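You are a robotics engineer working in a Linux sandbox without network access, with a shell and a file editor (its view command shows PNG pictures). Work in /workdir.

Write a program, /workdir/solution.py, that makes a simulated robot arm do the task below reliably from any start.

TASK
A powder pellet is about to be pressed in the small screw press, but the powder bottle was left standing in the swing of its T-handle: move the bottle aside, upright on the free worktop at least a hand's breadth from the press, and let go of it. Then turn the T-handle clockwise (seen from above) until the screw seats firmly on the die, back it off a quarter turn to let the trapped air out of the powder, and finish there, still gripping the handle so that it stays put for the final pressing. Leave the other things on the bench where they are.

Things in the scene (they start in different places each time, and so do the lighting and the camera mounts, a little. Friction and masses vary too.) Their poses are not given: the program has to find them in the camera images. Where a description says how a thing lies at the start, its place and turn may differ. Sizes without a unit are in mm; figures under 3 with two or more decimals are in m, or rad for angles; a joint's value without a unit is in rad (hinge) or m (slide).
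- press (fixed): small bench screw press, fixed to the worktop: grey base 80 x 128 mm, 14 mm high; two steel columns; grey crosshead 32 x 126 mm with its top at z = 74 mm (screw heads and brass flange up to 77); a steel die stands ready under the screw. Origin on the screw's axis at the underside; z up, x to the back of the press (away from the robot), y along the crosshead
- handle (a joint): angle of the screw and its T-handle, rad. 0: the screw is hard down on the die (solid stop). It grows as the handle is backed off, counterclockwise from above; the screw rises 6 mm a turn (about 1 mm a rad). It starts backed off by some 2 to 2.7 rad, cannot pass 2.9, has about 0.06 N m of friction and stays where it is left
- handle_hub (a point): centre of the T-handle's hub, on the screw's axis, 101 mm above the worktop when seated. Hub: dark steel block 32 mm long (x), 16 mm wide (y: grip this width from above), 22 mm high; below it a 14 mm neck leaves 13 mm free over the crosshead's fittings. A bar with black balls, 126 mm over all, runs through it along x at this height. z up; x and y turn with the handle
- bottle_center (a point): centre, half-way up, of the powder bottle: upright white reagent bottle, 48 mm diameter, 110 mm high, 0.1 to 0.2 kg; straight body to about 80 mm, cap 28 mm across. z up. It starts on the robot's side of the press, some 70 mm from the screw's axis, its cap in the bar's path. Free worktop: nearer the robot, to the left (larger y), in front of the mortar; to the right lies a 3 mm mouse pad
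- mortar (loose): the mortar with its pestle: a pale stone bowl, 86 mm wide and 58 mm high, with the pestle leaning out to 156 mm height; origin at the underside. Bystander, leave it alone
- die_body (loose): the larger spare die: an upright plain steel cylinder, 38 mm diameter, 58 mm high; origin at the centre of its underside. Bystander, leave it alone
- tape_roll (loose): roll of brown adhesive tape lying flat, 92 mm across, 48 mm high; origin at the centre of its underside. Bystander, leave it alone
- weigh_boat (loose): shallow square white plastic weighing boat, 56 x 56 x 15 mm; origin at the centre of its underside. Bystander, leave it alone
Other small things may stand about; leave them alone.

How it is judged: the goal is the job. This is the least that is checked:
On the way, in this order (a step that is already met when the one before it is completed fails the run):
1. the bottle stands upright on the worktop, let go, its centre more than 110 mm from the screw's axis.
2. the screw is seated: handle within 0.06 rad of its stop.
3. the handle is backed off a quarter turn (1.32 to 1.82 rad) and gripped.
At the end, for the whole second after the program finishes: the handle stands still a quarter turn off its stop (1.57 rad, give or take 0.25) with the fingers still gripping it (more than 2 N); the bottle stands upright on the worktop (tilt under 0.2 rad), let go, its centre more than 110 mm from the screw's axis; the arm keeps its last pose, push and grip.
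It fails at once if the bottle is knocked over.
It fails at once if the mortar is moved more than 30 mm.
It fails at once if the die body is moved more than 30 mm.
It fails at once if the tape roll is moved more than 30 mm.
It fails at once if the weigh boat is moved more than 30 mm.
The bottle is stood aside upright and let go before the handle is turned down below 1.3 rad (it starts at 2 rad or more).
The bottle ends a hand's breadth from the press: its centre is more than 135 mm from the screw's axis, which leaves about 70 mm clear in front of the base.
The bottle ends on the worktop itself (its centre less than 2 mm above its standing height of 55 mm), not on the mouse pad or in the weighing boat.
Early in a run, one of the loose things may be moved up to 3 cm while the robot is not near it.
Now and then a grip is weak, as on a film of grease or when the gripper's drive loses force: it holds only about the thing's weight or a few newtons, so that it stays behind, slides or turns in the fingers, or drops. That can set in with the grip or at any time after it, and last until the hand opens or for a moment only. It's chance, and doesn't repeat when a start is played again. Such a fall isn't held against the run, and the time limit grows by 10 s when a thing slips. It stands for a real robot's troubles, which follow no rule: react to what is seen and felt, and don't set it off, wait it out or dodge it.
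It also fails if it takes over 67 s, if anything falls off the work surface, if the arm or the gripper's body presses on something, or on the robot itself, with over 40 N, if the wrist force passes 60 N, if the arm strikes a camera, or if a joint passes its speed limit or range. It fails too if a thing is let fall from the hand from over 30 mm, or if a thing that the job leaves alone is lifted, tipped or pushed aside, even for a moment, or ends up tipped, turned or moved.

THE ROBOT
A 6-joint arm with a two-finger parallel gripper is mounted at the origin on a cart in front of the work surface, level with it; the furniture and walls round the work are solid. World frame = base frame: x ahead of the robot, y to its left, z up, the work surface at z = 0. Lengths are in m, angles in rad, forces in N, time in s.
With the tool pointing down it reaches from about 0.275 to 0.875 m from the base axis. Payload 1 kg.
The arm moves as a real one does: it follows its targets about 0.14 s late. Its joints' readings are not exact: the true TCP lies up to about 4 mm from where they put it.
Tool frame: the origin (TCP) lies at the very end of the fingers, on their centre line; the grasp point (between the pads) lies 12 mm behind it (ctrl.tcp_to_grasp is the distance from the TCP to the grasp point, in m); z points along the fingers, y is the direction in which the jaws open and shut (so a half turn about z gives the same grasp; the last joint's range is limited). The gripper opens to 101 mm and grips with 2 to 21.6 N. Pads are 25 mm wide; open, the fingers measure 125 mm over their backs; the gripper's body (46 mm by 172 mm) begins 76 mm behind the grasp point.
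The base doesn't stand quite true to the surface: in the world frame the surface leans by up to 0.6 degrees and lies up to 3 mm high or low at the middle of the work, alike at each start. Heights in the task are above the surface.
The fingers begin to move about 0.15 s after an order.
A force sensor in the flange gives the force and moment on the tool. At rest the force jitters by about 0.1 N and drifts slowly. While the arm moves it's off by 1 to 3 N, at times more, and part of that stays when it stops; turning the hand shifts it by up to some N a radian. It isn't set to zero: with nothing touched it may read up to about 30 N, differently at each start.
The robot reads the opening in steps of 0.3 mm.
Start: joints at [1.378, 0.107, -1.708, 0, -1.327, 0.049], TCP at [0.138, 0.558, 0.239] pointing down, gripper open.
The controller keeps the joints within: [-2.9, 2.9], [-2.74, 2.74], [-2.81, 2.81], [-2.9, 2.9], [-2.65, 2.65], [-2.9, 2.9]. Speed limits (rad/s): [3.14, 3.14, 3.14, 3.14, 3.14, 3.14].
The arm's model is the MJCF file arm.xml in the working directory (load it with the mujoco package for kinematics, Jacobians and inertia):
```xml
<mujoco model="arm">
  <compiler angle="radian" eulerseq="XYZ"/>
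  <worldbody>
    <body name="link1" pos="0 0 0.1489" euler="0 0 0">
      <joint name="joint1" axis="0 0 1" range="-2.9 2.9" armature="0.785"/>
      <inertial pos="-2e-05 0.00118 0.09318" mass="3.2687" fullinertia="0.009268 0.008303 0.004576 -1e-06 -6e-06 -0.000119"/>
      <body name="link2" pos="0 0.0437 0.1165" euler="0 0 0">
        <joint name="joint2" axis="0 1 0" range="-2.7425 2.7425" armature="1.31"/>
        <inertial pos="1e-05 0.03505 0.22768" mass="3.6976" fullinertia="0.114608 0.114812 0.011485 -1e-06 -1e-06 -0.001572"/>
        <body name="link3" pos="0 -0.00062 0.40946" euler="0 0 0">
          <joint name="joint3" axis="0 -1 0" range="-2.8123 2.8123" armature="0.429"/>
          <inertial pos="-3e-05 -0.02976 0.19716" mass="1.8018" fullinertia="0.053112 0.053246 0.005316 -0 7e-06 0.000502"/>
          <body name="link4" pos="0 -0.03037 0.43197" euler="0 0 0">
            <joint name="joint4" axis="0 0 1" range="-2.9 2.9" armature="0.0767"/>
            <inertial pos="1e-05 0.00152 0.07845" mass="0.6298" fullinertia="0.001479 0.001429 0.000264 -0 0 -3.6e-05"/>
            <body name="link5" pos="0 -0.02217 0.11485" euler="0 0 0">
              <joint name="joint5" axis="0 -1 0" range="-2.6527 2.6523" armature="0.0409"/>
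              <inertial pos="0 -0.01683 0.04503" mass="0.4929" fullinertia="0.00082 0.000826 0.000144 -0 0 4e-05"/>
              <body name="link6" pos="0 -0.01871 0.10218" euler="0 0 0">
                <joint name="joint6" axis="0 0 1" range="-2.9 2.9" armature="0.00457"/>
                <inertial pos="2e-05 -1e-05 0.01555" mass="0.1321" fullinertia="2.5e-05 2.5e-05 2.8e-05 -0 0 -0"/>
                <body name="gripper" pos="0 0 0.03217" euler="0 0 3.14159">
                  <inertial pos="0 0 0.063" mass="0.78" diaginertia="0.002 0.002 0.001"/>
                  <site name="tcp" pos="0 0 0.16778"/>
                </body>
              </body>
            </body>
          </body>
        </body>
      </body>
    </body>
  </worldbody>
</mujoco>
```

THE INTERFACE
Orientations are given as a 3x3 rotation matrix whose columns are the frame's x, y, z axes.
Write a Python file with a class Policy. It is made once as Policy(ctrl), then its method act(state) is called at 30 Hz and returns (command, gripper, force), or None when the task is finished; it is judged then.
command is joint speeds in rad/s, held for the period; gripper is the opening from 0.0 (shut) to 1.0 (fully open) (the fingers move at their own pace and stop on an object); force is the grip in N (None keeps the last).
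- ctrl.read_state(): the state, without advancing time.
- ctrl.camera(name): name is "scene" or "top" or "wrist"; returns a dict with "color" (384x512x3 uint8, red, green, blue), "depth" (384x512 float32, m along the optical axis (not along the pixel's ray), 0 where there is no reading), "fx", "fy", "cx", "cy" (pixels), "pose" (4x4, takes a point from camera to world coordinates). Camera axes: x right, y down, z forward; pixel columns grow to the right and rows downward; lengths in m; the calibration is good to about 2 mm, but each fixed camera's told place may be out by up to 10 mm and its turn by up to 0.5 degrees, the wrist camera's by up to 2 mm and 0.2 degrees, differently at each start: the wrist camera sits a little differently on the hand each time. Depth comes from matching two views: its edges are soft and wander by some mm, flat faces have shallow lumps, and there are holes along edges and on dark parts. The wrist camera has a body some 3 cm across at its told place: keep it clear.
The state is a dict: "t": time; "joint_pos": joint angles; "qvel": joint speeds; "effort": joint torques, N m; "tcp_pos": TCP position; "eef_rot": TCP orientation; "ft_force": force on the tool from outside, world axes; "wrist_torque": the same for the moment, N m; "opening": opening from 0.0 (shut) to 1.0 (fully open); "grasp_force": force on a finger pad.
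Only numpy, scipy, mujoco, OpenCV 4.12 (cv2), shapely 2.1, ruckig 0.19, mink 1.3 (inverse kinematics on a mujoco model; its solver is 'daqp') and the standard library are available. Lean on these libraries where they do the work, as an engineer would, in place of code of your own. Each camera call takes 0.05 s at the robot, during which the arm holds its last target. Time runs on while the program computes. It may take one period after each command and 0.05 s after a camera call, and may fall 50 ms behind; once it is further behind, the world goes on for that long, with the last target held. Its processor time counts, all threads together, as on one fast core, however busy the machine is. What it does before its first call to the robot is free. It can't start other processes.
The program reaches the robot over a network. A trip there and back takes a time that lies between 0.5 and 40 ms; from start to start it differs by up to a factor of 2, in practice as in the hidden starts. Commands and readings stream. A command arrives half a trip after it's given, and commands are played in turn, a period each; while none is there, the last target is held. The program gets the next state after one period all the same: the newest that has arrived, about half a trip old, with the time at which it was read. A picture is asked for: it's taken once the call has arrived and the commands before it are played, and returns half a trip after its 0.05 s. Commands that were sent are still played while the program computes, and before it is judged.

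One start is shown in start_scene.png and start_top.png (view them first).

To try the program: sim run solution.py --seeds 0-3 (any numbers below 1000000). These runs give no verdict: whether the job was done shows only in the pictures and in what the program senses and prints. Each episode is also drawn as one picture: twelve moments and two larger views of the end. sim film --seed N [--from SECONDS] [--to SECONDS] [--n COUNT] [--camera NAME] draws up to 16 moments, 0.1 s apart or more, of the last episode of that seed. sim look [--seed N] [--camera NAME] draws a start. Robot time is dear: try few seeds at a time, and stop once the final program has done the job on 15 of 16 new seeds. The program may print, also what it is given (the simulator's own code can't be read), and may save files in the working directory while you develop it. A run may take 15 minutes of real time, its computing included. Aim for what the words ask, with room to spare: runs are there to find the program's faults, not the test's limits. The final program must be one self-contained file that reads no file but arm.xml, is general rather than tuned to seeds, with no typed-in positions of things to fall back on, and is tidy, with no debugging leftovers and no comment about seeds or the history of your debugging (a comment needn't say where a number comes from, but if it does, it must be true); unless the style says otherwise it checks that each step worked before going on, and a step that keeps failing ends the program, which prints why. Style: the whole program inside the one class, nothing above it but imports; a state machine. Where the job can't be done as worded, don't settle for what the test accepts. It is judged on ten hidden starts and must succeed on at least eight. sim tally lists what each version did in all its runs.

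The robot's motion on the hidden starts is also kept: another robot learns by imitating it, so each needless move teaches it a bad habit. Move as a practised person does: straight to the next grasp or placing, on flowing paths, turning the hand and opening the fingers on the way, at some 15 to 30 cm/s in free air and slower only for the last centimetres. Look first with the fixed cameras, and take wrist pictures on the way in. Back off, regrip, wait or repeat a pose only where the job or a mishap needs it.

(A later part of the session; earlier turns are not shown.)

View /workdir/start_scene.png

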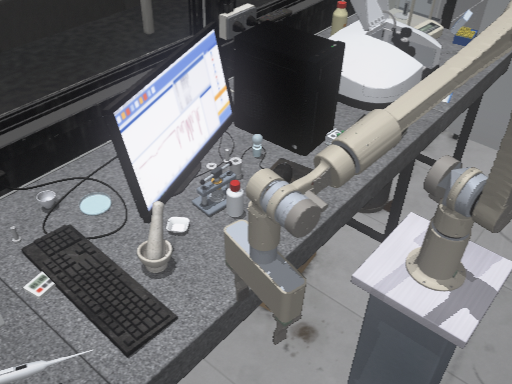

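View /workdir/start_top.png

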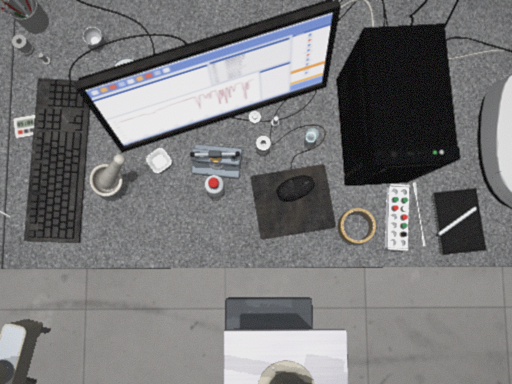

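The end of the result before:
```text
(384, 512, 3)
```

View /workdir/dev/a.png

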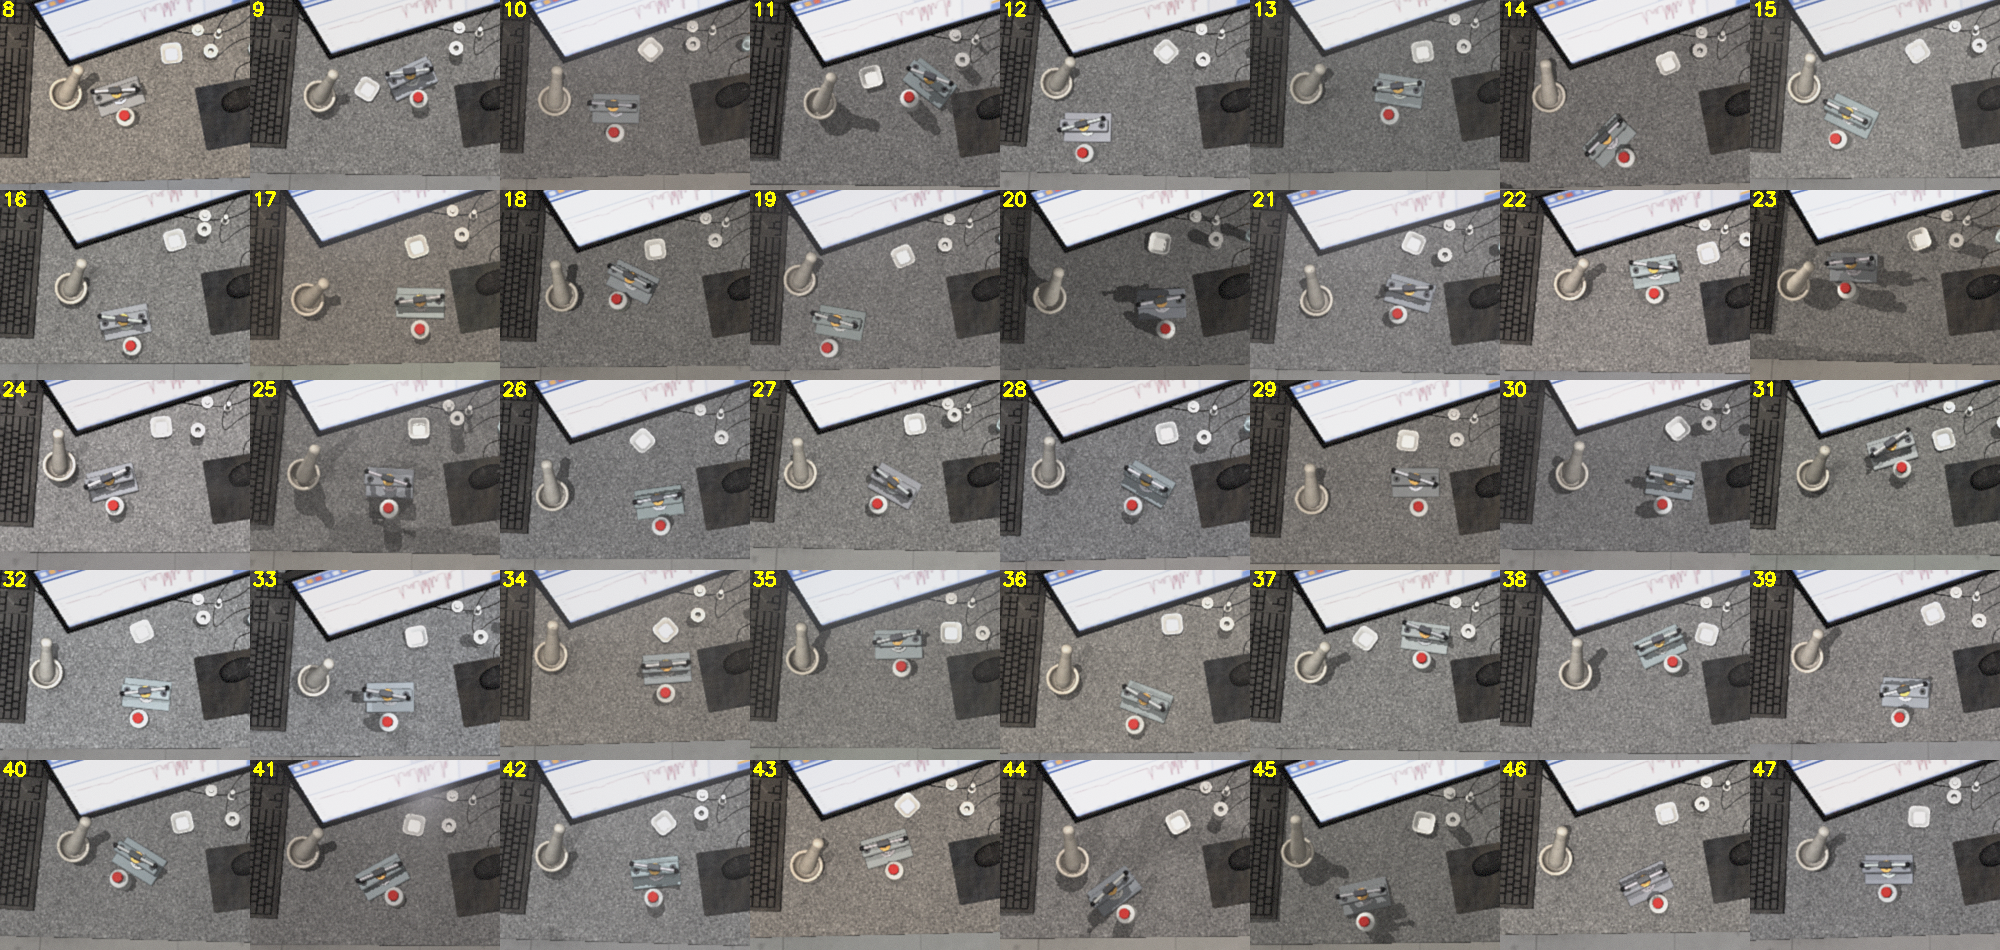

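```bash
cd /workdir; for s in 18 23 31; do sim run dev/cap.py --seeds $s >/dev/null; done; cat > dev/m.py <<'E'
import sys; sys.path.insert(0,'dev')
from v import *
for i in (0,1,4,6,7,8):
    c=pickle.load(open(f'dev/cap{i}.pkl','rb'))['top']; P=cloud(c); ok=c['depth']>0
    k=c['color'].astype(float); m=(k[...,0]>1.8*k[...,1:].max(-1))&(k[...,0]>80)&(abs(P[...,2]-.105)<.03)&(P[...,0]<.6)
    b=np.median(P[m],0); Q=P[ok]; d=np.linalg.norm(Q[:,:2]-b[:2],axis=1)
    Q[:,2]-=np.median(Q[(d<.12)&(abs(Q[:,2])<.025),2])
    H=Q[(d>.04)&(d<.085)&(Q[:,2]>.105)&(Q[:,2]<.125)]; a=np.median(H,0)
    r=np.linalg.norm(Q[:,:2]-a[:2],axis=1)
    print(i,a.round(3),[(z,int(1000*np.sort(r[abs(Q[:,2]-z)<.008])[2])) for z in (.14,.18,.22,.26,.3,.36,.4)])
c,log,pics=pickle.load(open('dev/probe_323.pkl','rb'))
c=pics[7][1];P=cloud(c)[c['depth']>0];P[:,2]+=.0054
r=np.linalg.norm(P[:,:2]-[.4708,.3273],axis=1)
for z in np.arange(.07,.112,.003): print(round(z,3),np.median(r[(r<.03)&(abs(P[:,2]-z)<.0015)]).round(4),end='; ')
print([round(s['effort'][5],2) for s,_,_ in log[::4]])
E
python dev/m.py
```

```text
0 [0.518 0.33  0.109] [(0.14, 103), (0.18, 135), (0.22, 143), (0.26, 151), (0.3, 160), (0.36, 172), (0.4, 185)]
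1 [0.573 0.25  0.108] [(0.14, 102), (0.18, 111), (0.22, 119), (0.26, 129), (0.3, 139), (0.36, 153), (0.4, 323)]
4 [0.588 0.156 0.11 ] [(0.14, 113), (0.18, 124), (0.22, 133), (0.26, 142), (0.3, 150), (0.36, 161), (0.4, 172)]
6 [0.542 0.285 0.111] [(0.14, 123), (0.18, 132), (0.22, 142), (0.26, 151), (0.3, 161), (0.36, 170), (0.4, 188)]
7 [0.563 0.322 0.111] [(0.14, 82), (0.18, 94), (0.22, 107), (0.26, 114), (0.3, 121), (0.36, 135), (0.4, 313)]
8 [0.601 0.233 0.111] [(0.14, 90), (0.18, 99), (0.22, 107), (0.26, 117), (0.3, 125), (0.36, 136), (0.4, 150)]
0.07 0.0223; 0.073 0.0222; 0.076 0.0216; 0.079 0.0201; 0.082 0.0173; 0.085 0.0143; 0.088 0.0126; 0.091 0.0121; 0.094 0.0122; 0.097 0.012; 0.1 0.0121; 0.103 0.0119; 0.106 0.0118; 0.109 0.0087; [np.float64(-0.01), np.float64(0.02), np.float64(0.05), np.float64(0.04), np.float64(0.02), np.float64(0.03), np.float64(0.02), np.float64(0.03), np.float64(0.01), np.float64(0.01), np.float64(0.02), np.float64(0.03), np.float64(0.03), np.float64(0.02), np.float64(0.01), np.float64(0.01), np.float64(0.03), np.float64(0.03), np.float64(0.01), np.float64(0.02), np.float64(0.02), np.float64(0.02), np.float64(0.01), np.float64(0.0), np.float64(-0.05), np.float64(-0.03), np.float64(-0.04), np.float64(-0.02), np.float64(-0.05), np.float64(-0.05), np.float64(-0.02), np.float64(-0.03), np.float64(-0.02), np.float64(-0.04), np.float64(-0.03), np.float64(-0.03), np.float64(-0.03), np.float64(-0.02), np.float64(-0.01), np.float64(-0.03), np.float64(-0.01), np.float64(-0.01), np.float64(-0.02), np.float64(-0.03), np.float64(-0.02), np.float64(-0.02), np.float64(-0.01), np.float64(-0.01), np.float64(-0.01), np.float64(-0.04)]
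```

```bash
cd /workdir; cat > solution.py <<'E'
import cv2
import mink
import mujoco
import numpy as np
import ruckig
from scipy import ndimage
from scipy.spatial.transform import Rotation


class Policy:
    """Stands the bottle aside, seats the press's screw and backs it off a quarter turn.

    A state machine. Each state is a generator method that yields once per control
    period and returns the next state:

        survey > reach_bottle > grip_bottle > carry_bottle > set_down > release_bottle
        > reach_handle > grip_handle > seat_screw > back_off > confirm

    A lost bottle leads to recover_bottle, a lost handle to regrip_handle.
    Positions are those of the grasp point; yaw is the heading of the tool's x axis,
    the side that carries the wrist camera.
    """

    # Robot
    DT = 1 / 30
    START_JOINTS = (1.378, 0.107, -1.708, 0.0, -1.327, 0.049)
    JOINT_SPEED = 2.6
    WRIST_RANGE = 2.8
    JAW_SPAN = 0.101
    HAND_BOXES = (  # centre and half size about the grasp point, in tool axes
        ((0.0, 0.0, -0.116), (0.023, 0.086, 0.040)),  # gripper body
        ((0.085, -0.011, -0.134), (0.019, 0.019, 0.019)),  # wrist camera
    )

    # Things
    BOTTLE_HEIGHT = 0.110
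    BOTTLE_RADIUS = 0.024
    CAP_WIDTH = 0.028
    HUB_WIDTH = 0.016
    HUB_HALF_HEIGHT = 0.011
    BAR_HEIGHT = 0.103
    BAR_HALF_LENGTH = 0.063
    SCREW_RISE = 0.006 / (2 * np.pi)

    # Job
    SPEED = 0.27
    CAP_GRIP_HEIGHT = 0.105
    CAP_FORCE = 16.0
    HUB_FORCE = 21.0
    CAP_GAP = 0.065
    HUB_GAP = 0.042
    LIFT = 0.024
    SPOT_DISTANCE = 0.18
    FREE_TURN = 1.8  # the screw cannot seat sooner than this
    FULL_TURN = 3.05  # nor later than this
    SEAT_TORQUE = 0.2
    TRIES = 4

    # Map of the bench round the press
    CELL = 0.004
    CELLS = 161

    class Failure(Exception):
        """A step cannot be completed."""

    def __init__(self, ctrl):
        self.ctrl = ctrl
        self.arm = mink.Configuration(mujoco.MjModel.from_xml_path("arm.xml"))
        self.arm.update(np.array(self.START_JOINTS))
        self.task = mink.FrameTask("tcp", "site", position_cost=1.0, orientation_cost=0.3)
        tool = self.arm.get_transform_frame_to_world("tcp", "site").as_matrix()
        x, y, z = tool[:3, 3] - ctrl.tcp_to_grasp * tool[:3, 2]
        yaw = np.arctan2(tool[1, 0], tool[0, 0])

        # Height runs apart from (x, y, yaw, lean), so that the two overlap in arcs.
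        self.glide = self.make_axes([x, y, yaw, 0.0], [0.7, 0.7, 5.0, 2.0])
        self.hoist = self.make_axes([z], [0.7])
        self.give = np.zeros(3)  # offset by which the hand follows the screw
        self.gap, self.force = self.JAW_SPAN, self.CAP_FORCE

        self.sensed = None
        self.worktop = None  # plane: z = (x, y, 1) . worktop
        self.bottle = self.spot = self.hub = None  # (x, y)
        self.hub_z = self.bar_yaw = self.start_yaw = self.seat_yaw = None
        self.lean = 0.0
        self.hang = None  # from the grasp point down to the bottle's underside
        self.bare = self.relief = None  # maps, centred on the hub
        self.wrist_view = None
        self.rest_force = None
        self.mishaps = {}
        self.state = self.survey
        self.running = self.state()

    def act(self, state):
        self.sensed = state
        while self.state is not None:
            try:
                next(self.running)
                return self.joint_speeds(), self.gap / self.JAW_SPAN, self.force
            except StopIteration as transition:
                self.state = transition.value
                self.running = self.state() if self.state else None
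            except self.Failure as failure:
                print(f"Stopped in {self.state.__name__}: {failure}")
                self.state = None
        return None

    def mishap(self, what):
        """Notes a failed step, and gives up when it keeps failing."""
        self.mishaps[what] = self.mishaps.get(what, 0) + 1
        if self.mishaps[what] >= self.TRIES:
            raise self.Failure(f"{what}, {self.TRIES} times")
        print(f"{self.sensed['t']:.1f} s: {what}; trying again")

    # ---------------------------------------------------------------- states

    def survey(self):
        """Finds the bottle, the handle and the free worktop with the top camera."""
        picture = self.ctrl.camera("top")
        cloud = self.cloud(picture)
        self.worktop = self.fit_worktop(cloud)
        cap = self.find_cap(picture, cloud)
        bar = None
        if cap is not None:
            self.bottle = cap[:2]
            points = self.around(cloud, self.bottle, 0.4)
            self.worktop = self.fit_worktop(self.around(points, self.bottle, 0.25))
            bar = self.fit_bar(points, *self.search_bar(points))
        if bar is None:
            self.mishap("the top camera does not show the bottle by the press")
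            yield
            return self.survey
        self.hub, self.bar_yaw = bar[0], self.wound_back(*bar)
        self.bare = self.map_bare_worktop(picture, cloud)
        self.relief = self.map_heights(points)
        self.lean = self.choose_lean(points)
        return self.reach_bottle

    def reach_bottle(self):
        """Comes down round the cap with the jaws along the bar, clear of the press."""
        self.gap = self.CAP_GAP
        yaw = self.bar_yaw - np.pi / 2
        yield from self.travel(
            goal=lambda: (*self.bottle, self.level(self.bottle, self.CAP_GRIP_HEIGHT), yaw, 0.0),
            cruise=max(self.hoist[1].current_position[0], self.level(self.bottle, 0.17)),
            entry=0.035, look=self.look_at_bottle)
        yield from self.settle()
        return self.grip_bottle

    def grip_bottle(self):
        """Closes on the cap, and picks the bottle's new place while the fingers move."""
        self.gap, self.force = 0.0, self.CAP_FORCE
        yield
        if self.spot is None:
            self.update_handle(self.wrist_view)
            points = self.around(self.wrist_view[::2, ::2], self.hub, 0.3)
            self.relief = np.maximum(self.relief, self.map_heights(points))
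            self.spot = self.choose_spot()
        if not (yield from self.close_on(self.CAP_WIDTH)):
            self.mishap("no firm grip on the cap")
            return self.recover_bottle
        self.hang = self.grasp_point()[2] - self.level(self.bottle)
        return self.carry_bottle

    def carry_bottle(self):
        """Carries the bottle low, so that it stays standing if it slips."""
        lift = max(self.LIFT, self.hurdle(self.bottle, self.spot, self.BOTTLE_RADIUS + 0.006) + 0.009)
        standing = self.level(self.bottle, self.hang)
        yaw = self.glide[1].current_position[2]
        for _ in self.travel(
                goal=lambda: (*self.spot, self.level(self.spot, self.hang + 0.001), yaw, 0.0),
                cruise=standing + lift, leave=standing + lift - 0.004,
                entry=0.014, look=self.look_at_load, speed=0.2):
            if self.jaw_gap() < self.CAP_WIDTH - 0.004:
                self.mishap("the bottle slipped from the fingers")
                return self.recover_bottle
            self.bottle = self.grasp_point()[:2]
            yield
        return self.set_down

    def set_down(self):
        """Sinks the last millimetres until the worktop takes the bottle's weight."""
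        hanging = self.sensed["ft_force"][2]
        self.aim_height(self.level(self.spot, self.hang - 0.005), 0.008)
        while self.sensed["ft_force"][2] - hanging < 3.0:
            if self.arrived(self.hoist) or self.jaw_gap() < self.CAP_WIDTH - 0.004:
                break
            yield
        self.aim_height(self.grasp_point()[2])
        self.bottle = self.grasp_point()[:2]
        return self.release_bottle

    def release_bottle(self):
        """Lets go, and checks that the bottle stands well away from the press."""
        self.gap = self.CAP_GAP
        yield from self.wait_for(lambda: self.jaw_gap() > self.CAP_WIDTH + 0.008, 1.5)
        if not self.look_at_bottle() or not self.bottle_is_aside():
            self.mishap("the bottle does not stand where it was put")
            return self.recover_bottle
        return self.reach_handle

    def recover_bottle(self):
        """Opens the hand, rises and looks where the bottle has stayed."""
        self.gap = self.CAP_GAP
        self.brake()
        yield from self.wait_for(lambda: self.jaw_gap() > self.CAP_WIDTH + 0.008, 1.5)
        self.aim_height(max(self.grasp_point()[2], self.level(self.bottle, 0.17)))
        yield from self.settle()
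        while not self.look_at_bottle():
            self.mishap("no upright bottle is in sight")
            self.aim(self.bottle, *self.glide[1].current_position[2:])
            self.aim_height(self.grasp_point()[2] + 0.03)
            yield from self.settle()
        return self.reach_handle if self.bottle_is_aside() else self.reach_bottle

    def reach_handle(self):
        """Arcs over the cap and whatever else is in the way, and down round the hub."""
        here = self.grasp_point()[:2]
        top = max(self.BOTTLE_HEIGHT, self.hurdle(here, self.hub, 0.055))
        clear = self.level(here, top + self.ctrl.tcp_to_grasp)
        for _ in self.travel(
                goal=lambda: (*self.hub, self.hub_z, self.bar_yaw, self.lean),
                cruise=clear + 0.04, leave=clear + 0.006, entry=0.034, look=self.look_at_handle):
            if self.grasp_point()[2] > clear + 0.005:
                self.gap = self.HUB_GAP
            yield
        yield from self.settle()
        self.start_yaw = self.bar_yaw
        return self.grip_handle

    def grip_handle(self):
        """Closes on the hub, letting it centre the hand."""
        self.gap, self.force = 0.0, self.HUB_FORCE
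        for _ in range(4):  # the fingers are not yet moving: read the unloaded sensor
            yield
        self.rest_force = self.sensed["ft_force"].copy()
        if not (yield from self.close_on(self.HUB_WIDTH, self.follow_screw)):
            self.mishap("no firm grip on the hub")
            return self.regrip_handle
        return self.seat_screw if self.seat_yaw is None else self.back_off

    def seat_screw(self):
        """Turns clockwise, briskly at first, until the torque jumps above its trend."""
        wrist_limit = self.hand_yaw() + self.sensed["joint_pos"][5] - self.WRIST_RANGE
        end = max(self.start_yaw - self.FULL_TURN, wrist_limit)
        turns, torques = [], []
        while True:
            brisk = self.start_yaw - self.glide[1].current_position[2] < self.FREE_TURN - 0.15
            self.aim(self.hub, end, self.lean, spin=1.4 if brisk else 0.45)
            self.follow_screw()
            yield
            turned = self.start_yaw - self.hand_yaw()
            turns.append(turned)
            torques.append(self.screw_torque())
            rise = torques[-1] - np.interp(turned - 0.15, turns, torques)
            if turned > self.FREE_TURN and rise > self.SEAT_TORQUE:
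                self.seat_yaw = self.hand_yaw()
                return self.back_off
            if not self.holds(self.HUB_WIDTH):
                self.mishap("the handle slipped while being turned down")
                return self.regrip_handle
            if self.arrived(self.glide):
                raise self.Failure("the screw did not seat within its travel")

    def back_off(self):
        """Turns a quarter turn counterclockwise from the seat."""
        goal = self.seat_yaw + np.pi / 2
        self.aim(self.hub, goal, self.lean, spin=1.4)
        for _ in self.settle():
            if not self.holds(self.HUB_WIDTH) and self.hand_yaw() > self.seat_yaw + 0.1:
                self.mishap("the handle slipped while being backed off")
                return self.regrip_handle
            self.follow_screw()
            yield
        return self.confirm

    def confirm(self):
        """Checks by sight that the bar came along, and by feel that it is still held."""
        seen = self.look_at_gripped_bar()
        yield
        backed = self.bar_yaw - self.seat_yaw
        if not self.holds(self.HUB_WIDTH) or not seen or abs(backed - np.pi / 2) > 0.12:
            self.mishap("the handle is not held a quarter turn off its seat")
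            return self.regrip_handle
        print(f"Done: bottle {1000 * np.linalg.norm(self.bottle - self.hub):.0f} mm from the screw, "
              f"screw seated after {self.start_yaw - self.seat_yaw:.2f} rad, backed off {backed:.2f} rad")
        return None

    def regrip_handle(self):
        """Opens the fingers round the hub and lines them up with the bar again."""
        self.gap = self.HUB_GAP
        self.brake()
        yield from self.wait_for(lambda: self.jaw_gap() > self.HUB_GAP - 0.003, 1.5)
        yield from self.settle()
        while not self.look_at_gripped_bar():
            self.mishap("the bar is not in sight")
            yield
        self.aim(self.hub, self.bar_yaw, self.lean)
        yield from self.settle()
        return self.grip_handle

    # ---------------------------------------------------------------- motion

    def make_axes(self, position, acceleration):
        """A jerk-limited trajectory generator, with its input and its output."""
        count = len(position)
        plan = ruckig.InputParameter(count)
        plan.current_position = plan.target_position = position
        plan.max_velocity = [self.SPEED] * count
        plan.max_acceleration = acceleration
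        plan.max_jerk = [8 * a for a in acceleration]
        plan.synchronization = ruckig.Synchronization.Phase
        return ruckig.Ruckig(count, self.DT), plan, ruckig.OutputParameter(count)

    def aim(self, xy, yaw, lean, speed=SPEED, spin=1.8):
        plan = self.glide[1]
        target = [*xy, yaw, lean]
        limit = plan.max_velocity[0]
        if target != plan.target_position:
            way = np.abs(np.subtract(xy, plan.current_position[:2])) + 1e-9
            limit = speed * way.max() / np.linalg.norm(way)
        plan.target_position = target
        plan.max_velocity = [limit, limit, spin, 1.0]

    def aim_height(self, z, speed=0.2):
        self.hoist[1].target_position = [z]
        self.hoist[1].max_velocity = [speed]

    def brake(self):
        """Aims at the pose where the hand can soonest come to rest."""
        for generator, plan, _ in (self.glide, self.hoist):
            stop = ruckig.Trajectory(plan.degrees_of_freedom)
            plan.control_interface = ruckig.ControlInterface.Velocity
            generator.calculate(plan, stop)
            plan.control_interface = ruckig.ControlInterface.Position
            plan.target_position = stop.at_time(stop.duration)[0]

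    @staticmethod
    def preview(axes):
        generator, plan, _ = axes
        trajectory = ruckig.Trajectory(plan.degrees_of_freedom)
        generator.calculate(plan, trajectory)
        return trajectory

    @staticmethod
    def arrived(axes):
        return np.allclose(axes[1].current_position, axes[1].target_position, rtol=0, atol=1e-5)

    def travel(self, goal, cruise, entry, look, leave=-np.inf, speed=SPEED):
        """Moves in one arc to goal() = (x, y, z, yaw, lean), which look() refines on the way.

        The hand sets off sideways once above `leave`, crosses at `cruise`, and sinks so
        as to be over the goal when `entry` above it.
        """
        self.aim_height(cruise)
        while self.hoist[1].current_position[0] < leave:
            yield
        seen, next_look, hold = False, 0.0, cruise
        while not (seen and self.arrived(self.glide) and self.arrived(self.hoist)):
            x, y, z, yaw, lean = goal()
            self.aim((x, y), yaw, lean, speed)
            time_left = self.preview(self.glide).duration
            if not seen and time_left < 0.45 and self.sensed["t"] >= next_look:
                seen, next_look = look(), self.sensed["t"] + 0.3
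                if not seen:
                    self.mishap(f"the wrist camera missed its mark in {self.state.__name__}")
                x, y, z, yaw, lean = goal()
                self.aim((x, y), yaw, lean, speed)
                time_left = self.preview(self.glide).duration
            self.aim_height(z)
            lowest = self.preview(self.hoist).at_time(max(time_left - 0.15, 0.0))[0][0]
            if lowest >= z + entry or (seen and time_left <= 0.15):
                hold = z + entry
            else:
                self.aim_height(hold)
            yield

    def settle(self):
        """Runs until the motion has ended and the arm has caught up with it."""
        while not (self.arrived(self.glide) and self.arrived(self.hoist)):
            yield
        yield from self.wait_for(lambda: np.abs(self.arm.q - self.sensed["joint_pos"]).max() < 0.008, 0.5)

    def wait_for(self, condition, timeout):
        deadline = self.sensed["t"] + timeout
        while not condition() and self.sensed["t"] < deadline:
            yield

    def close_on(self, width, meanwhile=None):
        """Waits for the closing fingers; returns whether they hold a thing this wide."""
        steady = 0
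        for _ in self.wait_for(lambda: steady >= 3, 1.2):
            steady = steady + 1 if self.holds(width) else 0
            if meanwhile:
                meanwhile()
            yield
        return steady >= 3

    def follow_screw(self):
        """Rides up and down with the thread, and yields to the forces from the hub."""
        load = self.sensed["ft_force"] - self.rest_force
        excess = load - np.clip(load, -2.5, 2.5)
        self.give += np.clip(0.0004 * excess, -0.008, 0.008) * self.DT
        self.give[2] += self.SCREW_RISE * self.glide[1].current_velocity[2] * self.DT

    def joint_speeds(self):
        """Advances the trajectories by one period and solves for the joints."""
        for generator, plan, step in (self.glide, self.hoist):
            generator.update(plan, step)
            step.pass_to_input(plan)
        x, y, yaw, lean = self.glide[1].current_position
        rotation = self.tool_rotation(yaw, lean)
        grasp = np.array([x, y, self.hoist[1].current_position[0]]) + self.give
        self.task.set_target(mink.SE3.from_rotation_and_translation(
            mink.SO3.from_matrix(rotation), grasp + self.ctrl.tcp_to_grasp * rotation[:, 2]))
        before = self.arm.q
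        for _ in range(2):
            self.arm.integrate_inplace(mink.solve_ik(self.arm, [self.task], self.DT, "daqp", 1e-8), self.DT)
        speeds = (self.arm.q - before) / self.DT
        speeds /= max(1.0, np.abs(speeds).max() / self.JOINT_SPEED)
        self.arm.update(before + speeds * self.DT)
        return speeds

    @staticmethod
    def tool_rotation(yaw, lean):
        """Tool pointing down, leaning about the jaws' axis away from the camera's side."""
        return Rotation.from_euler("ZYX", [yaw, -lean, np.pi]).as_matrix()

    # ---------------------------------------------------------------- touch

    def grasp_point(self):
        return self.sensed["tcp_pos"] - self.ctrl.tcp_to_grasp * self.sensed["eef_rot"][:, 2]

    def hand_yaw(self):
        x, y, _ = self.sensed["eef_rot"][:, 0]
        return self.nearest_angle(np.arctan2(y, x), self.glide[1].current_position[2], 2 * np.pi)

    def jaw_gap(self):
        return self.sensed["opening"] * self.JAW_SPAN

    def holds(self, width):
        return abs(self.jaw_gap() - width) < 0.003 and self.sensed["grasp_force"] > 0.4 * self.force

    def screw_torque(self):
        return self.sensed["wrist_torque"] @ -self.sensed["eef_rot"][:, 2]

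    # ---------------------------------------------------------------- sight

    def wrist_picture(self):
        """A wrist picture and its cloud, with the fingers blanked out."""
        picture = self.ctrl.camera("wrist")
        self.sensed = self.ctrl.read_state()
        cloud = self.cloud(picture)
        tool = (cloud - np.float32(self.sensed["tcp_pos"])) @ np.float32(self.sensed["eef_rot"])
        side = np.abs(tool[..., 1]) - self.jaw_gap() / 2
        cloud[(np.abs(tool[..., 0]) < 0.03) & (side > -0.005) & (side < 0.04) & (tool[..., 2] < 0.01)] = np.nan
        return picture, cloud

    def look_at_bottle(self):
        """Updates the standing bottle's place; returns whether it was seen upright."""
        picture, cloud = self.wrist_picture()
        self.worktop = self.fit_worktop(cloud)
        cap = self.find_cap(picture, cloud)
        if cap is None or abs(self.height(cap) - self.BOTTLE_HEIGHT) > 0.005:
            return False
        self.bottle, self.wrist_view = cap[:2], cloud
        return True

    def look_at_load(self):
        """Measures how low the bottle hangs, in case it has slid in the fingers."""
        cap = self.find_cap(*self.wrist_picture(), held=True)
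        if cap is not None:
            self.hang = self.grasp_point()[2] - cap[2] + self.BOTTLE_HEIGHT
        return cap is not None

    def look_at_handle(self):
        return self.update_handle(self.wrist_picture()[1])

    def look_at_gripped_bar(self):
        """Updates the bar's heading from the half of it that lies under the camera."""
        points = self.around(self.wrist_picture()[1], self.hub, self.BAR_HALF_LENGTH - 0.005)
        spokes = points[np.abs(points[:, 2] - self.hub_z) < 0.01, :2] - self.hub - self.give[:2]
        yaw = self.hand_yaw()
        along, across = (spokes @ self.heading_axes(yaw)).T
        ahead = along > 0.032
        if ahead.sum() < 100:
            return False
        self.bar_yaw = yaw + np.median(np.arctan2(across[ahead], along[ahead]))
        return True

    def update_handle(self, cloud):
        """Updates the hub and the bar from a wrist cloud; returns whether they were seen."""
        points = self.around(cloud, self.hub, 0.11)
        bar = self.fit_bar(points, self.hub, self.bar_yaw)
        if bar is None:
            return False
        block = self.around(points, bar[0], 0.024)
        top = np.percentile(block[:, 2], 90)
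        face = block[block[:, 2] > top - 0.003]
        self.hub, self.bar_yaw = face[:, :2].mean(0, dtype=float), bar[1]
        self.hub_z = float(np.median(face[:, 2])) - self.HUB_HALF_HEIGHT
        return True

    @staticmethod
    def cloud(picture):
        """The world point of each pixel, NaN where there is no depth."""
        depth = np.where(picture["depth"] > 0, picture["depth"], np.float32("nan"))
        rows, columns = depth.shape
        right = np.float32((np.arange(columns) - picture["cx"]) / picture["fx"])
        down = np.float32((np.arange(rows) - picture["cy"]) / picture["fy"])
        return cv2.transform(cv2.merge([depth * right, depth * down[:, None], depth]), picture["pose"][:3])

    @staticmethod
    def around(points, centre, radius):
        return points[(points[..., 0] - centre[0]) ** 2 + (points[..., 1] - centre[1]) ** 2 < radius ** 2]

    @staticmethod
    def heading_axes(yaw):
        return np.array([[np.cos(yaw), -np.sin(yaw)], [np.sin(yaw), np.cos(yaw)]])

    @staticmethod
    def nearest_angle(angle, reference, period):
        return angle + period * np.round((reference - angle) / period)

    def level(self, xy, height=0.0):
        """World z at a height above the worktop."""
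        return float(self.worktop @ (xy[0], xy[1], 1.0) + height)

    def height(self, points):
        a, b, c = self.worktop.tolist()
        return points[..., 2] - (a * points[..., 0] + b * points[..., 1] + c)

    def fit_worktop(self, cloud):
        points = cloud.reshape(-1, 3)[::13]
        points = points[np.abs(points[:, 2]) < 0.035]
        if len(points) < 200:
            raise self.Failure("the worktop is not in sight")
        basis = np.column_stack([points[:, :2], np.ones(len(points))])
        plane = np.array([0.0, 0.0, np.median(points[:, 2])])
        for tolerance in (0.01, 0.005, 0.003, 0.002):
            flat = np.abs(points[:, 2] - basis @ plane) < tolerance
            plane = np.linalg.lstsq(basis[flat], points[flat, 2], rcond=None)[0]
        return plane

    def find_cap(self, picture, cloud, held=False):
        """The centre of the top of the bottle's red cap, or None."""
        red, green, blue = cv2.split(picture["color"])
        mask = (red > 35) & (red > np.float32(1.7) * np.maximum(green, blue))
        count, labels, stats, _ = cv2.connectedComponentsWithStats(np.uint8(mask))
        expected = self.height(self.grasp_point()) if held else self.BOTTLE_HEIGHT
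        best, best_error = None, 0.008
        for label in range(1, count):
            left, upper, width, tall, area = stats[label]
            cut_off = min(left, upper, mask.shape[1] - left - width, mask.shape[0] - upper - tall) == 0
            if area < 25 or cut_off:
                continue
            box = np.s_[upper:upper + tall, left:left + width]
            points = cloud[box][labels[box] == label]
            points = points[np.abs(self.height(points) - expected) < 0.025]
            if len(points) < 20:
                continue
            pixel = np.linalg.norm(points[0] - picture["pose"][:3, 3]) / picture["fx"]
            face = points[points[:, 2] > np.percentile(points[:, 2], 75) - max(0.002, 4 * pixel)]
            error = abs(4 * np.sqrt(face[:, :2].var(0).mean()) - self.CAP_WIDTH)
            if error < best_error:
                best, best_error = np.array([*face[:, :2].mean(0), np.median(face[:, 2])], float), error
        return best

    def at_bar_height(self, points):
        points = points[np.abs(self.height(points) - self.BAR_HEIGHT - 0.005) < 0.016]
        return points[np.linalg.norm(points[:, :2] - self.bottle, axis=1) > self.BOTTLE_RADIUS + 0.004, :2]

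    def search_bar(self, points):
        """The centre and heading of the bar-sized strip by the bottle with the most points."""
        xy = self.at_bar_height(self.around(points, self.bottle, 0.14))
        centres = self.around(xy, self.bottle, 0.1)[::2]
        best = (0, self.bottle, 0.0)
        for yaw in np.arange(0, np.pi, 0.08) if len(centres) else ():
            along, across = np.abs((xy - centres[:, None]) @ self.heading_axes(yaw)).T
            weight = (across < 0.008) * 2 - (across < 0.025)
            scores = (weight * (along < self.BAR_HALF_LENGTH)).sum(0)
            if scores.max() > best[0]:
                best = (scores.max(), centres[scores.argmax()], yaw)
        return best[1:]

    def fit_bar(self, points, centre, yaw):
        """Refines a guess of the bar's centre and heading; None if no whole bar lies there."""
        xy = self.at_bar_height(points)
        for slack, half_width in ((0.0, 0.03), (0.008, 0.016), (0.008, 0.012), (0.008, 0.012)):
            along, across = np.abs((xy - centre) @ self.heading_axes(yaw)).T
            bar = xy[(along < self.BAR_HALF_LENGTH + slack) & (across < half_width)]
            if len(bar) < 40:
                return None
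            line = cv2.fitLine(bar, cv2.DIST_L2, 0, 0.01, 0.01).ravel().astype(float)
            ends = np.percentile((bar - line[2:]) @ line[:2], [1, 99])
            centre = line[2:] + ends.mean() * line[:2]
            yaw = self.nearest_angle(np.arctan2(line[1], line[0]), yaw, np.pi)
        return (centre, yaw) if abs(np.ptp(ends) / 2 - self.BAR_HALF_LENGTH) < 0.012 else None

    # ---------------------------------------------------------------- planning

    def wound_back(self, hub, yaw):
        """Of the two hand yaws that fit the bar, the one with more clockwise travel left."""
        return self.nearest_angle(yaw, np.arctan2(hub[1], hub[0]) + self.WRIST_RANGE - np.pi / 2, np.pi)

    def choose_lean(self, points):
        """The least lean that keeps the hand and its camera clear of things while turning."""
        points = self.around(points, self.hub, 0.16)
        points = points[self.height(points) > 0.14] - (*self.hub, self.level(self.hub, self.BAR_HEIGHT))
        leans = np.arange(0, 0.21, 0.05)
        room = np.full(len(leans), 0.018)
        for i, lean in enumerate(leans):
            for turn in np.arange(0, 2.8, 0.15):
                local = points @ self.tool_rotation(self.bar_yaw - turn, lean)
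                for centre, half in self.HAND_BOXES:
                    gaps = np.abs(local - centre) - half
                    distance = np.linalg.norm(np.maximum(gaps, 0), axis=1) + np.minimum(gaps.max(1), 0)
                    room[i] = distance.min(initial=room[i])
        return float(leans[np.argmax(room - 0.005 * leans)])

    def cell_positions(self):
        return self.hub + (np.indices((self.CELLS, self.CELLS)).transpose(1, 2, 0) - self.CELLS // 2) * self.CELL

    def cell_index(self, xy):
        index = np.clip(np.rint((xy - self.hub) / self.CELL).astype(int) + self.CELLS // 2, 0, self.CELLS - 1)
        return index[..., 0], index[..., 1]

    def map_heights(self, points):
        """The greatest height in each cell, the bottle left out."""
        points = points[np.linalg.norm(points[:, :2] - self.bottle, axis=1) > self.BOTTLE_RADIUS + 0.016]
        relief = np.zeros((self.CELLS, self.CELLS), np.float32)
        np.maximum.at(relief, self.cell_index(points[:, :2]), self.height(points))
        return cv2.medianBlur(relief, 3)

    def map_bare_worktop(self, picture, cloud):
        """The cells seen to be level, and neither white (the boat) nor broadly dark (the pad)."""
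        cells = self.cell_positions()
        ground = np.dstack([cells, cells @ self.worktop[:2] + self.worktop[2]])
        x, y, z = cv2.split(np.float32((ground - picture["pose"][:3, 3]) @ picture["pose"][:3, :3]))
        pixels = [y / z * picture["fy"] + picture["cy"], x / z * picture["fx"] + picture["cx"]]
        height = cv2.medianBlur(np.nan_to_num(self.height(cloud), nan=1.0), 5)
        flat = np.abs(ndimage.map_coordinates(height, pixels, order=0, cval=1.0)) < 0.007
        grey = cv2.medianBlur(cv2.cvtColor(picture["color"], cv2.COLOR_RGB2GRAY), 7)
        shade = ndimage.map_coordinates(grey, pixels, order=0)
        shade = shade / np.median(shade[flat])
        pad = cv2.morphologyEx(np.uint8(shade < 0.68), cv2.MORPH_OPEN, self.disc(0.03))
        return flat & (pad == 0) & (shade < 1.35)

    def disc(self, radius):
        size = 2 * round(radius / self.CELL) + 1
        return cv2.getStructuringElement(cv2.MORPH_ELLIPSE, (size, size))

    def hurdle(self, start, ends, radius):
        """The greatest height within a radius of the straight way to each end."""
        ways = np.linspace(np.broadcast_to(start, ends.shape), ends, 25)
        return cv2.dilate(self.relief, self.disc(radius))[self.cell_index(ways)].max(0).astype(float)

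    def choose_spot(self):
        """A roomy place for the bottle at the end of a short, low carry, to the left if may be."""
        room = ndimage.distance_transform_edt(self.bare & (self.relief < 0.01)) * self.CELL
        cells = self.cell_positions()
        distance = np.linalg.norm(cells - self.hub, axis=2)
        fit = (room > self.BOTTLE_RADIUS + 0.022) & (cells[..., 0] < self.hub[0] + 0.02)
        fit &= (distance > self.SPOT_DISTANCE) & (distance < 0.28)
        if not fit.any():
            raise self.Failure("there is no free worktop for the bottle")
        spots = cells[fit]
        cost = (np.linalg.norm(spots - self.bottle, axis=1) - 0.15 * spots[:, 1]
                + 3 * np.maximum(0.07 - room[fit], 0)
                + 5 * np.maximum(self.hurdle(self.bottle, spots, self.BOTTLE_RADIUS + 0.006), 0.008))
        return spots[cost.argmin()]

    def bottle_is_aside(self):
        return (np.linalg.norm(self.bottle - self.spot) < 0.02
                and np.linalg.norm(self.bottle - self.hub) > self.SPOT_DISTANCE - 0.015)
E
cat > dev/off.py <<'E'
import sys,glob,time; sys.path[:0]=['dev','.']
from v import *
from solution import Policy
np.set_printoptions(precision=4,suppress=True,linewidth=200)
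class C:
    tcp_to_grasp=.0115
    def camera(s,n): return s.p
ims=[]
for f in sorted(glob.glob('dev/cap?.pkl')):
    c=C();c.p=pickle.load(open(f,'rb'))['top'];p=Policy(c);p.sensed={'t':0}
    t=time.process_time(); list(p.survey()); t1=time.process_time(); s=p.choose_spot()
    print(f,p.bottle,p.hub,round(p.bar_yaw,2),p.lean,s,p.hurdle(p.bottle,s,.03),p.hurdle(s,p.hub,.055),round(t1-t,3),round(time.process_time()-t1,3))
    im=np.dstack([p.bare*120,p.bare*120,np.clip(p.relief*3000,0,255)]).astype('uint8')
    for q in (s,p.bottle): i,j=p.cell_index(q); cv2.circle(im,(int(j),int(i)),6,(0,255,0))
    e=[p.cell_index(p.hub+k*.063*p.heading_axes(p.bar_yaw)[:,0]) for k in(-1,1)]; cv2.line(im,*[(int(j),int(i)) for i,j in e],(255,255,255))
    ims.append(cv2.resize(im[::-1,::-1],None,fx=2.5,fy=2.5,interpolation=0))
cv2.imwrite('dev/a.png',np.vstack([np.hstack(ims[i:i+3]) for i in (0,3,6)]))
for f in glob.glob('dev/probe_*.pkl'):
    top,log,pics=pickle.load(open(f,'rb')); c=C();c.p=top;p=Policy(c);p.sensed={'t':0};list(p.survey());print(p.hub,p.bar_yaw)
    for s,w in pics[:-2]:
        t=time.process_time();cl=p.cloud(w);p.worktop=p.fit_worktop(cl);print(p.find_cap(w,cl),p.update_handle(cl),p.hub,round(p.bar_yaw,3),p.hub_z,p.worktop,round(time.process_time()-t,3))
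E
OMP_NUM_THREADS=1 python dev/off.py
```

View /workdir/dev/a.png

```text
dev/cap0.pkl [0.4483 0.3266] [0.5196 0.33  ] 1.65 0.0 [0.3876 0.454 ] 0.005440291482955217 0.11139853298664093 0.162 0.009
dev/cap1.pkl [0.5151 0.2856] [0.5732 0.2482] 1.13 0.05 [0.4292 0.3562] 0.006551625207066536 0.11206220835447311 0.252 0.009
dev/cap2.pkl [0.4544 0.289 ] [0.5288 0.2918] 1.67 0.0 [0.3848 0.4038] 0.005564486607909203 0.11429596692323685 0.153 0.007
dev/cap3.pkl [0.3675 0.3103] [0.4381 0.3062] 1.45 0.0 [0.3821 0.4782] 0.015856917947530746 0.11289738863706589 0.092 0.011
dev/cap4.pkl [0.5211 0.1802] [0.5889 0.1541] 0.87 0.0 [0.4449 0.2621] 0.004772478248924017 0.11555467545986176 0.196 0.009
dev/cap5.pkl [0.4207 0.3568] [0.4909 0.3476] 1.63 0.0 [0.3749 0.2076] 0.00902733113616705 0.11476266384124756 0.145 0.008
dev/cap6.pkl [0.4826 0.3133] [0.5421 0.2849] 1.11 0.0 [0.3941 0.3889] 0.004406049381941557 0.11515356600284576 0.181 0.007
dev/cap7.pkl [0.4937 0.3248] [0.5645 0.3209] 1.68 0.2 [0.4005 0.3969] 0.005654442589730024 0.11428868770599365 0.23 0.01
dev/cap8.pkl [0.5394 0.2029] [0.6037 0.2333] 2.17 0.1 [0.4277 0.1933] 0.00466666417196393 0.11540722846984863 0.239 0.012
[0.5333 0.2851] 1.3383836701714553
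None False [0.5333 0.2851] 1.338 None [-0.0077 -0.0083  0.0003] 0.014
[0.4707 0.3273 0.1039] False [0.5333 0.2851] 1.338 None [-0.0076 -0.0071  0.0001] 0.021
[0.4724 0.3265 0.1041] True [0.5326 0.2885] 1.322 0.09732331329584122 [-0.0077 -0.006   0.    ] 0.035
[0.4726 0.3264 0.1041] True [0.533  0.2887] 1.32 0.09742318087816239 [-0.0075 -0.0059 -0.0001] 0.031
[0.4724 0.3267 0.1041] True [0.5139 0.2988] 1.319 0.242707617521286 [-0.0077 -0.0068  0.0004] 0.021
[0.471  0.3275 0.1041] True [0.5463 0.3035] 1.315 0.21614526951313018 [-0.0065 -0.009   0.0004] 0.021
[0.4705 0.3273 0.104 ] True [0.53   0.2896] 1.317 0.09754506492614747 [-0.006  -0.0093  0.0002] 0.022
[0.4706 0.3272 0.104 ] True [0.5307 0.2898] 1.32 0.097466736972332 [-0.0061 -0.0093  0.0003] 0.023
[0.5055 0.2293] 1.4677981174194692
None False [0.5055 0.2293] 1.468 None [-0.0078 -0.0073  0.0009] 0.015
None False [0.5055 0.2293] 1.468 None [-0.0076 -0.0058  0.0007] 0.018
[0.4446 0.2501 0.1059] True [0.508  0.2335] 1.477 0.09906063967943192 [-0.0068 -0.0048  0.0006] 0.027
[0.4453 0.2495 0.1062] True [0.5092 0.233 ] 1.479 0.09918051207065583 [-0.0058 -0.005   0.0005] 0.035
[0.4457 0.2505 0.1061] True [0.5096 0.2334] 1.482 0.0992198213338852 [-0.0076 -0.0058  0.0015] 0.031
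[0.4445 0.2514 0.1062] True [0.5269 0.2412] 1.48 0.24051538848876952 [-0.0083 -0.0083  0.0025] 0.034
[0.4444 0.2513 0.1062] True [0.5226 0.234 ] 1.484 0.20148920261859893 [-0.0077 -0.0092  0.0024] 0.03
[0.4446 0.2512 0.1062] True [0.5196 0.2349] 1.485 0.15952848637104033 [-0.0077 -0.0087  0.0022] 0.038
```

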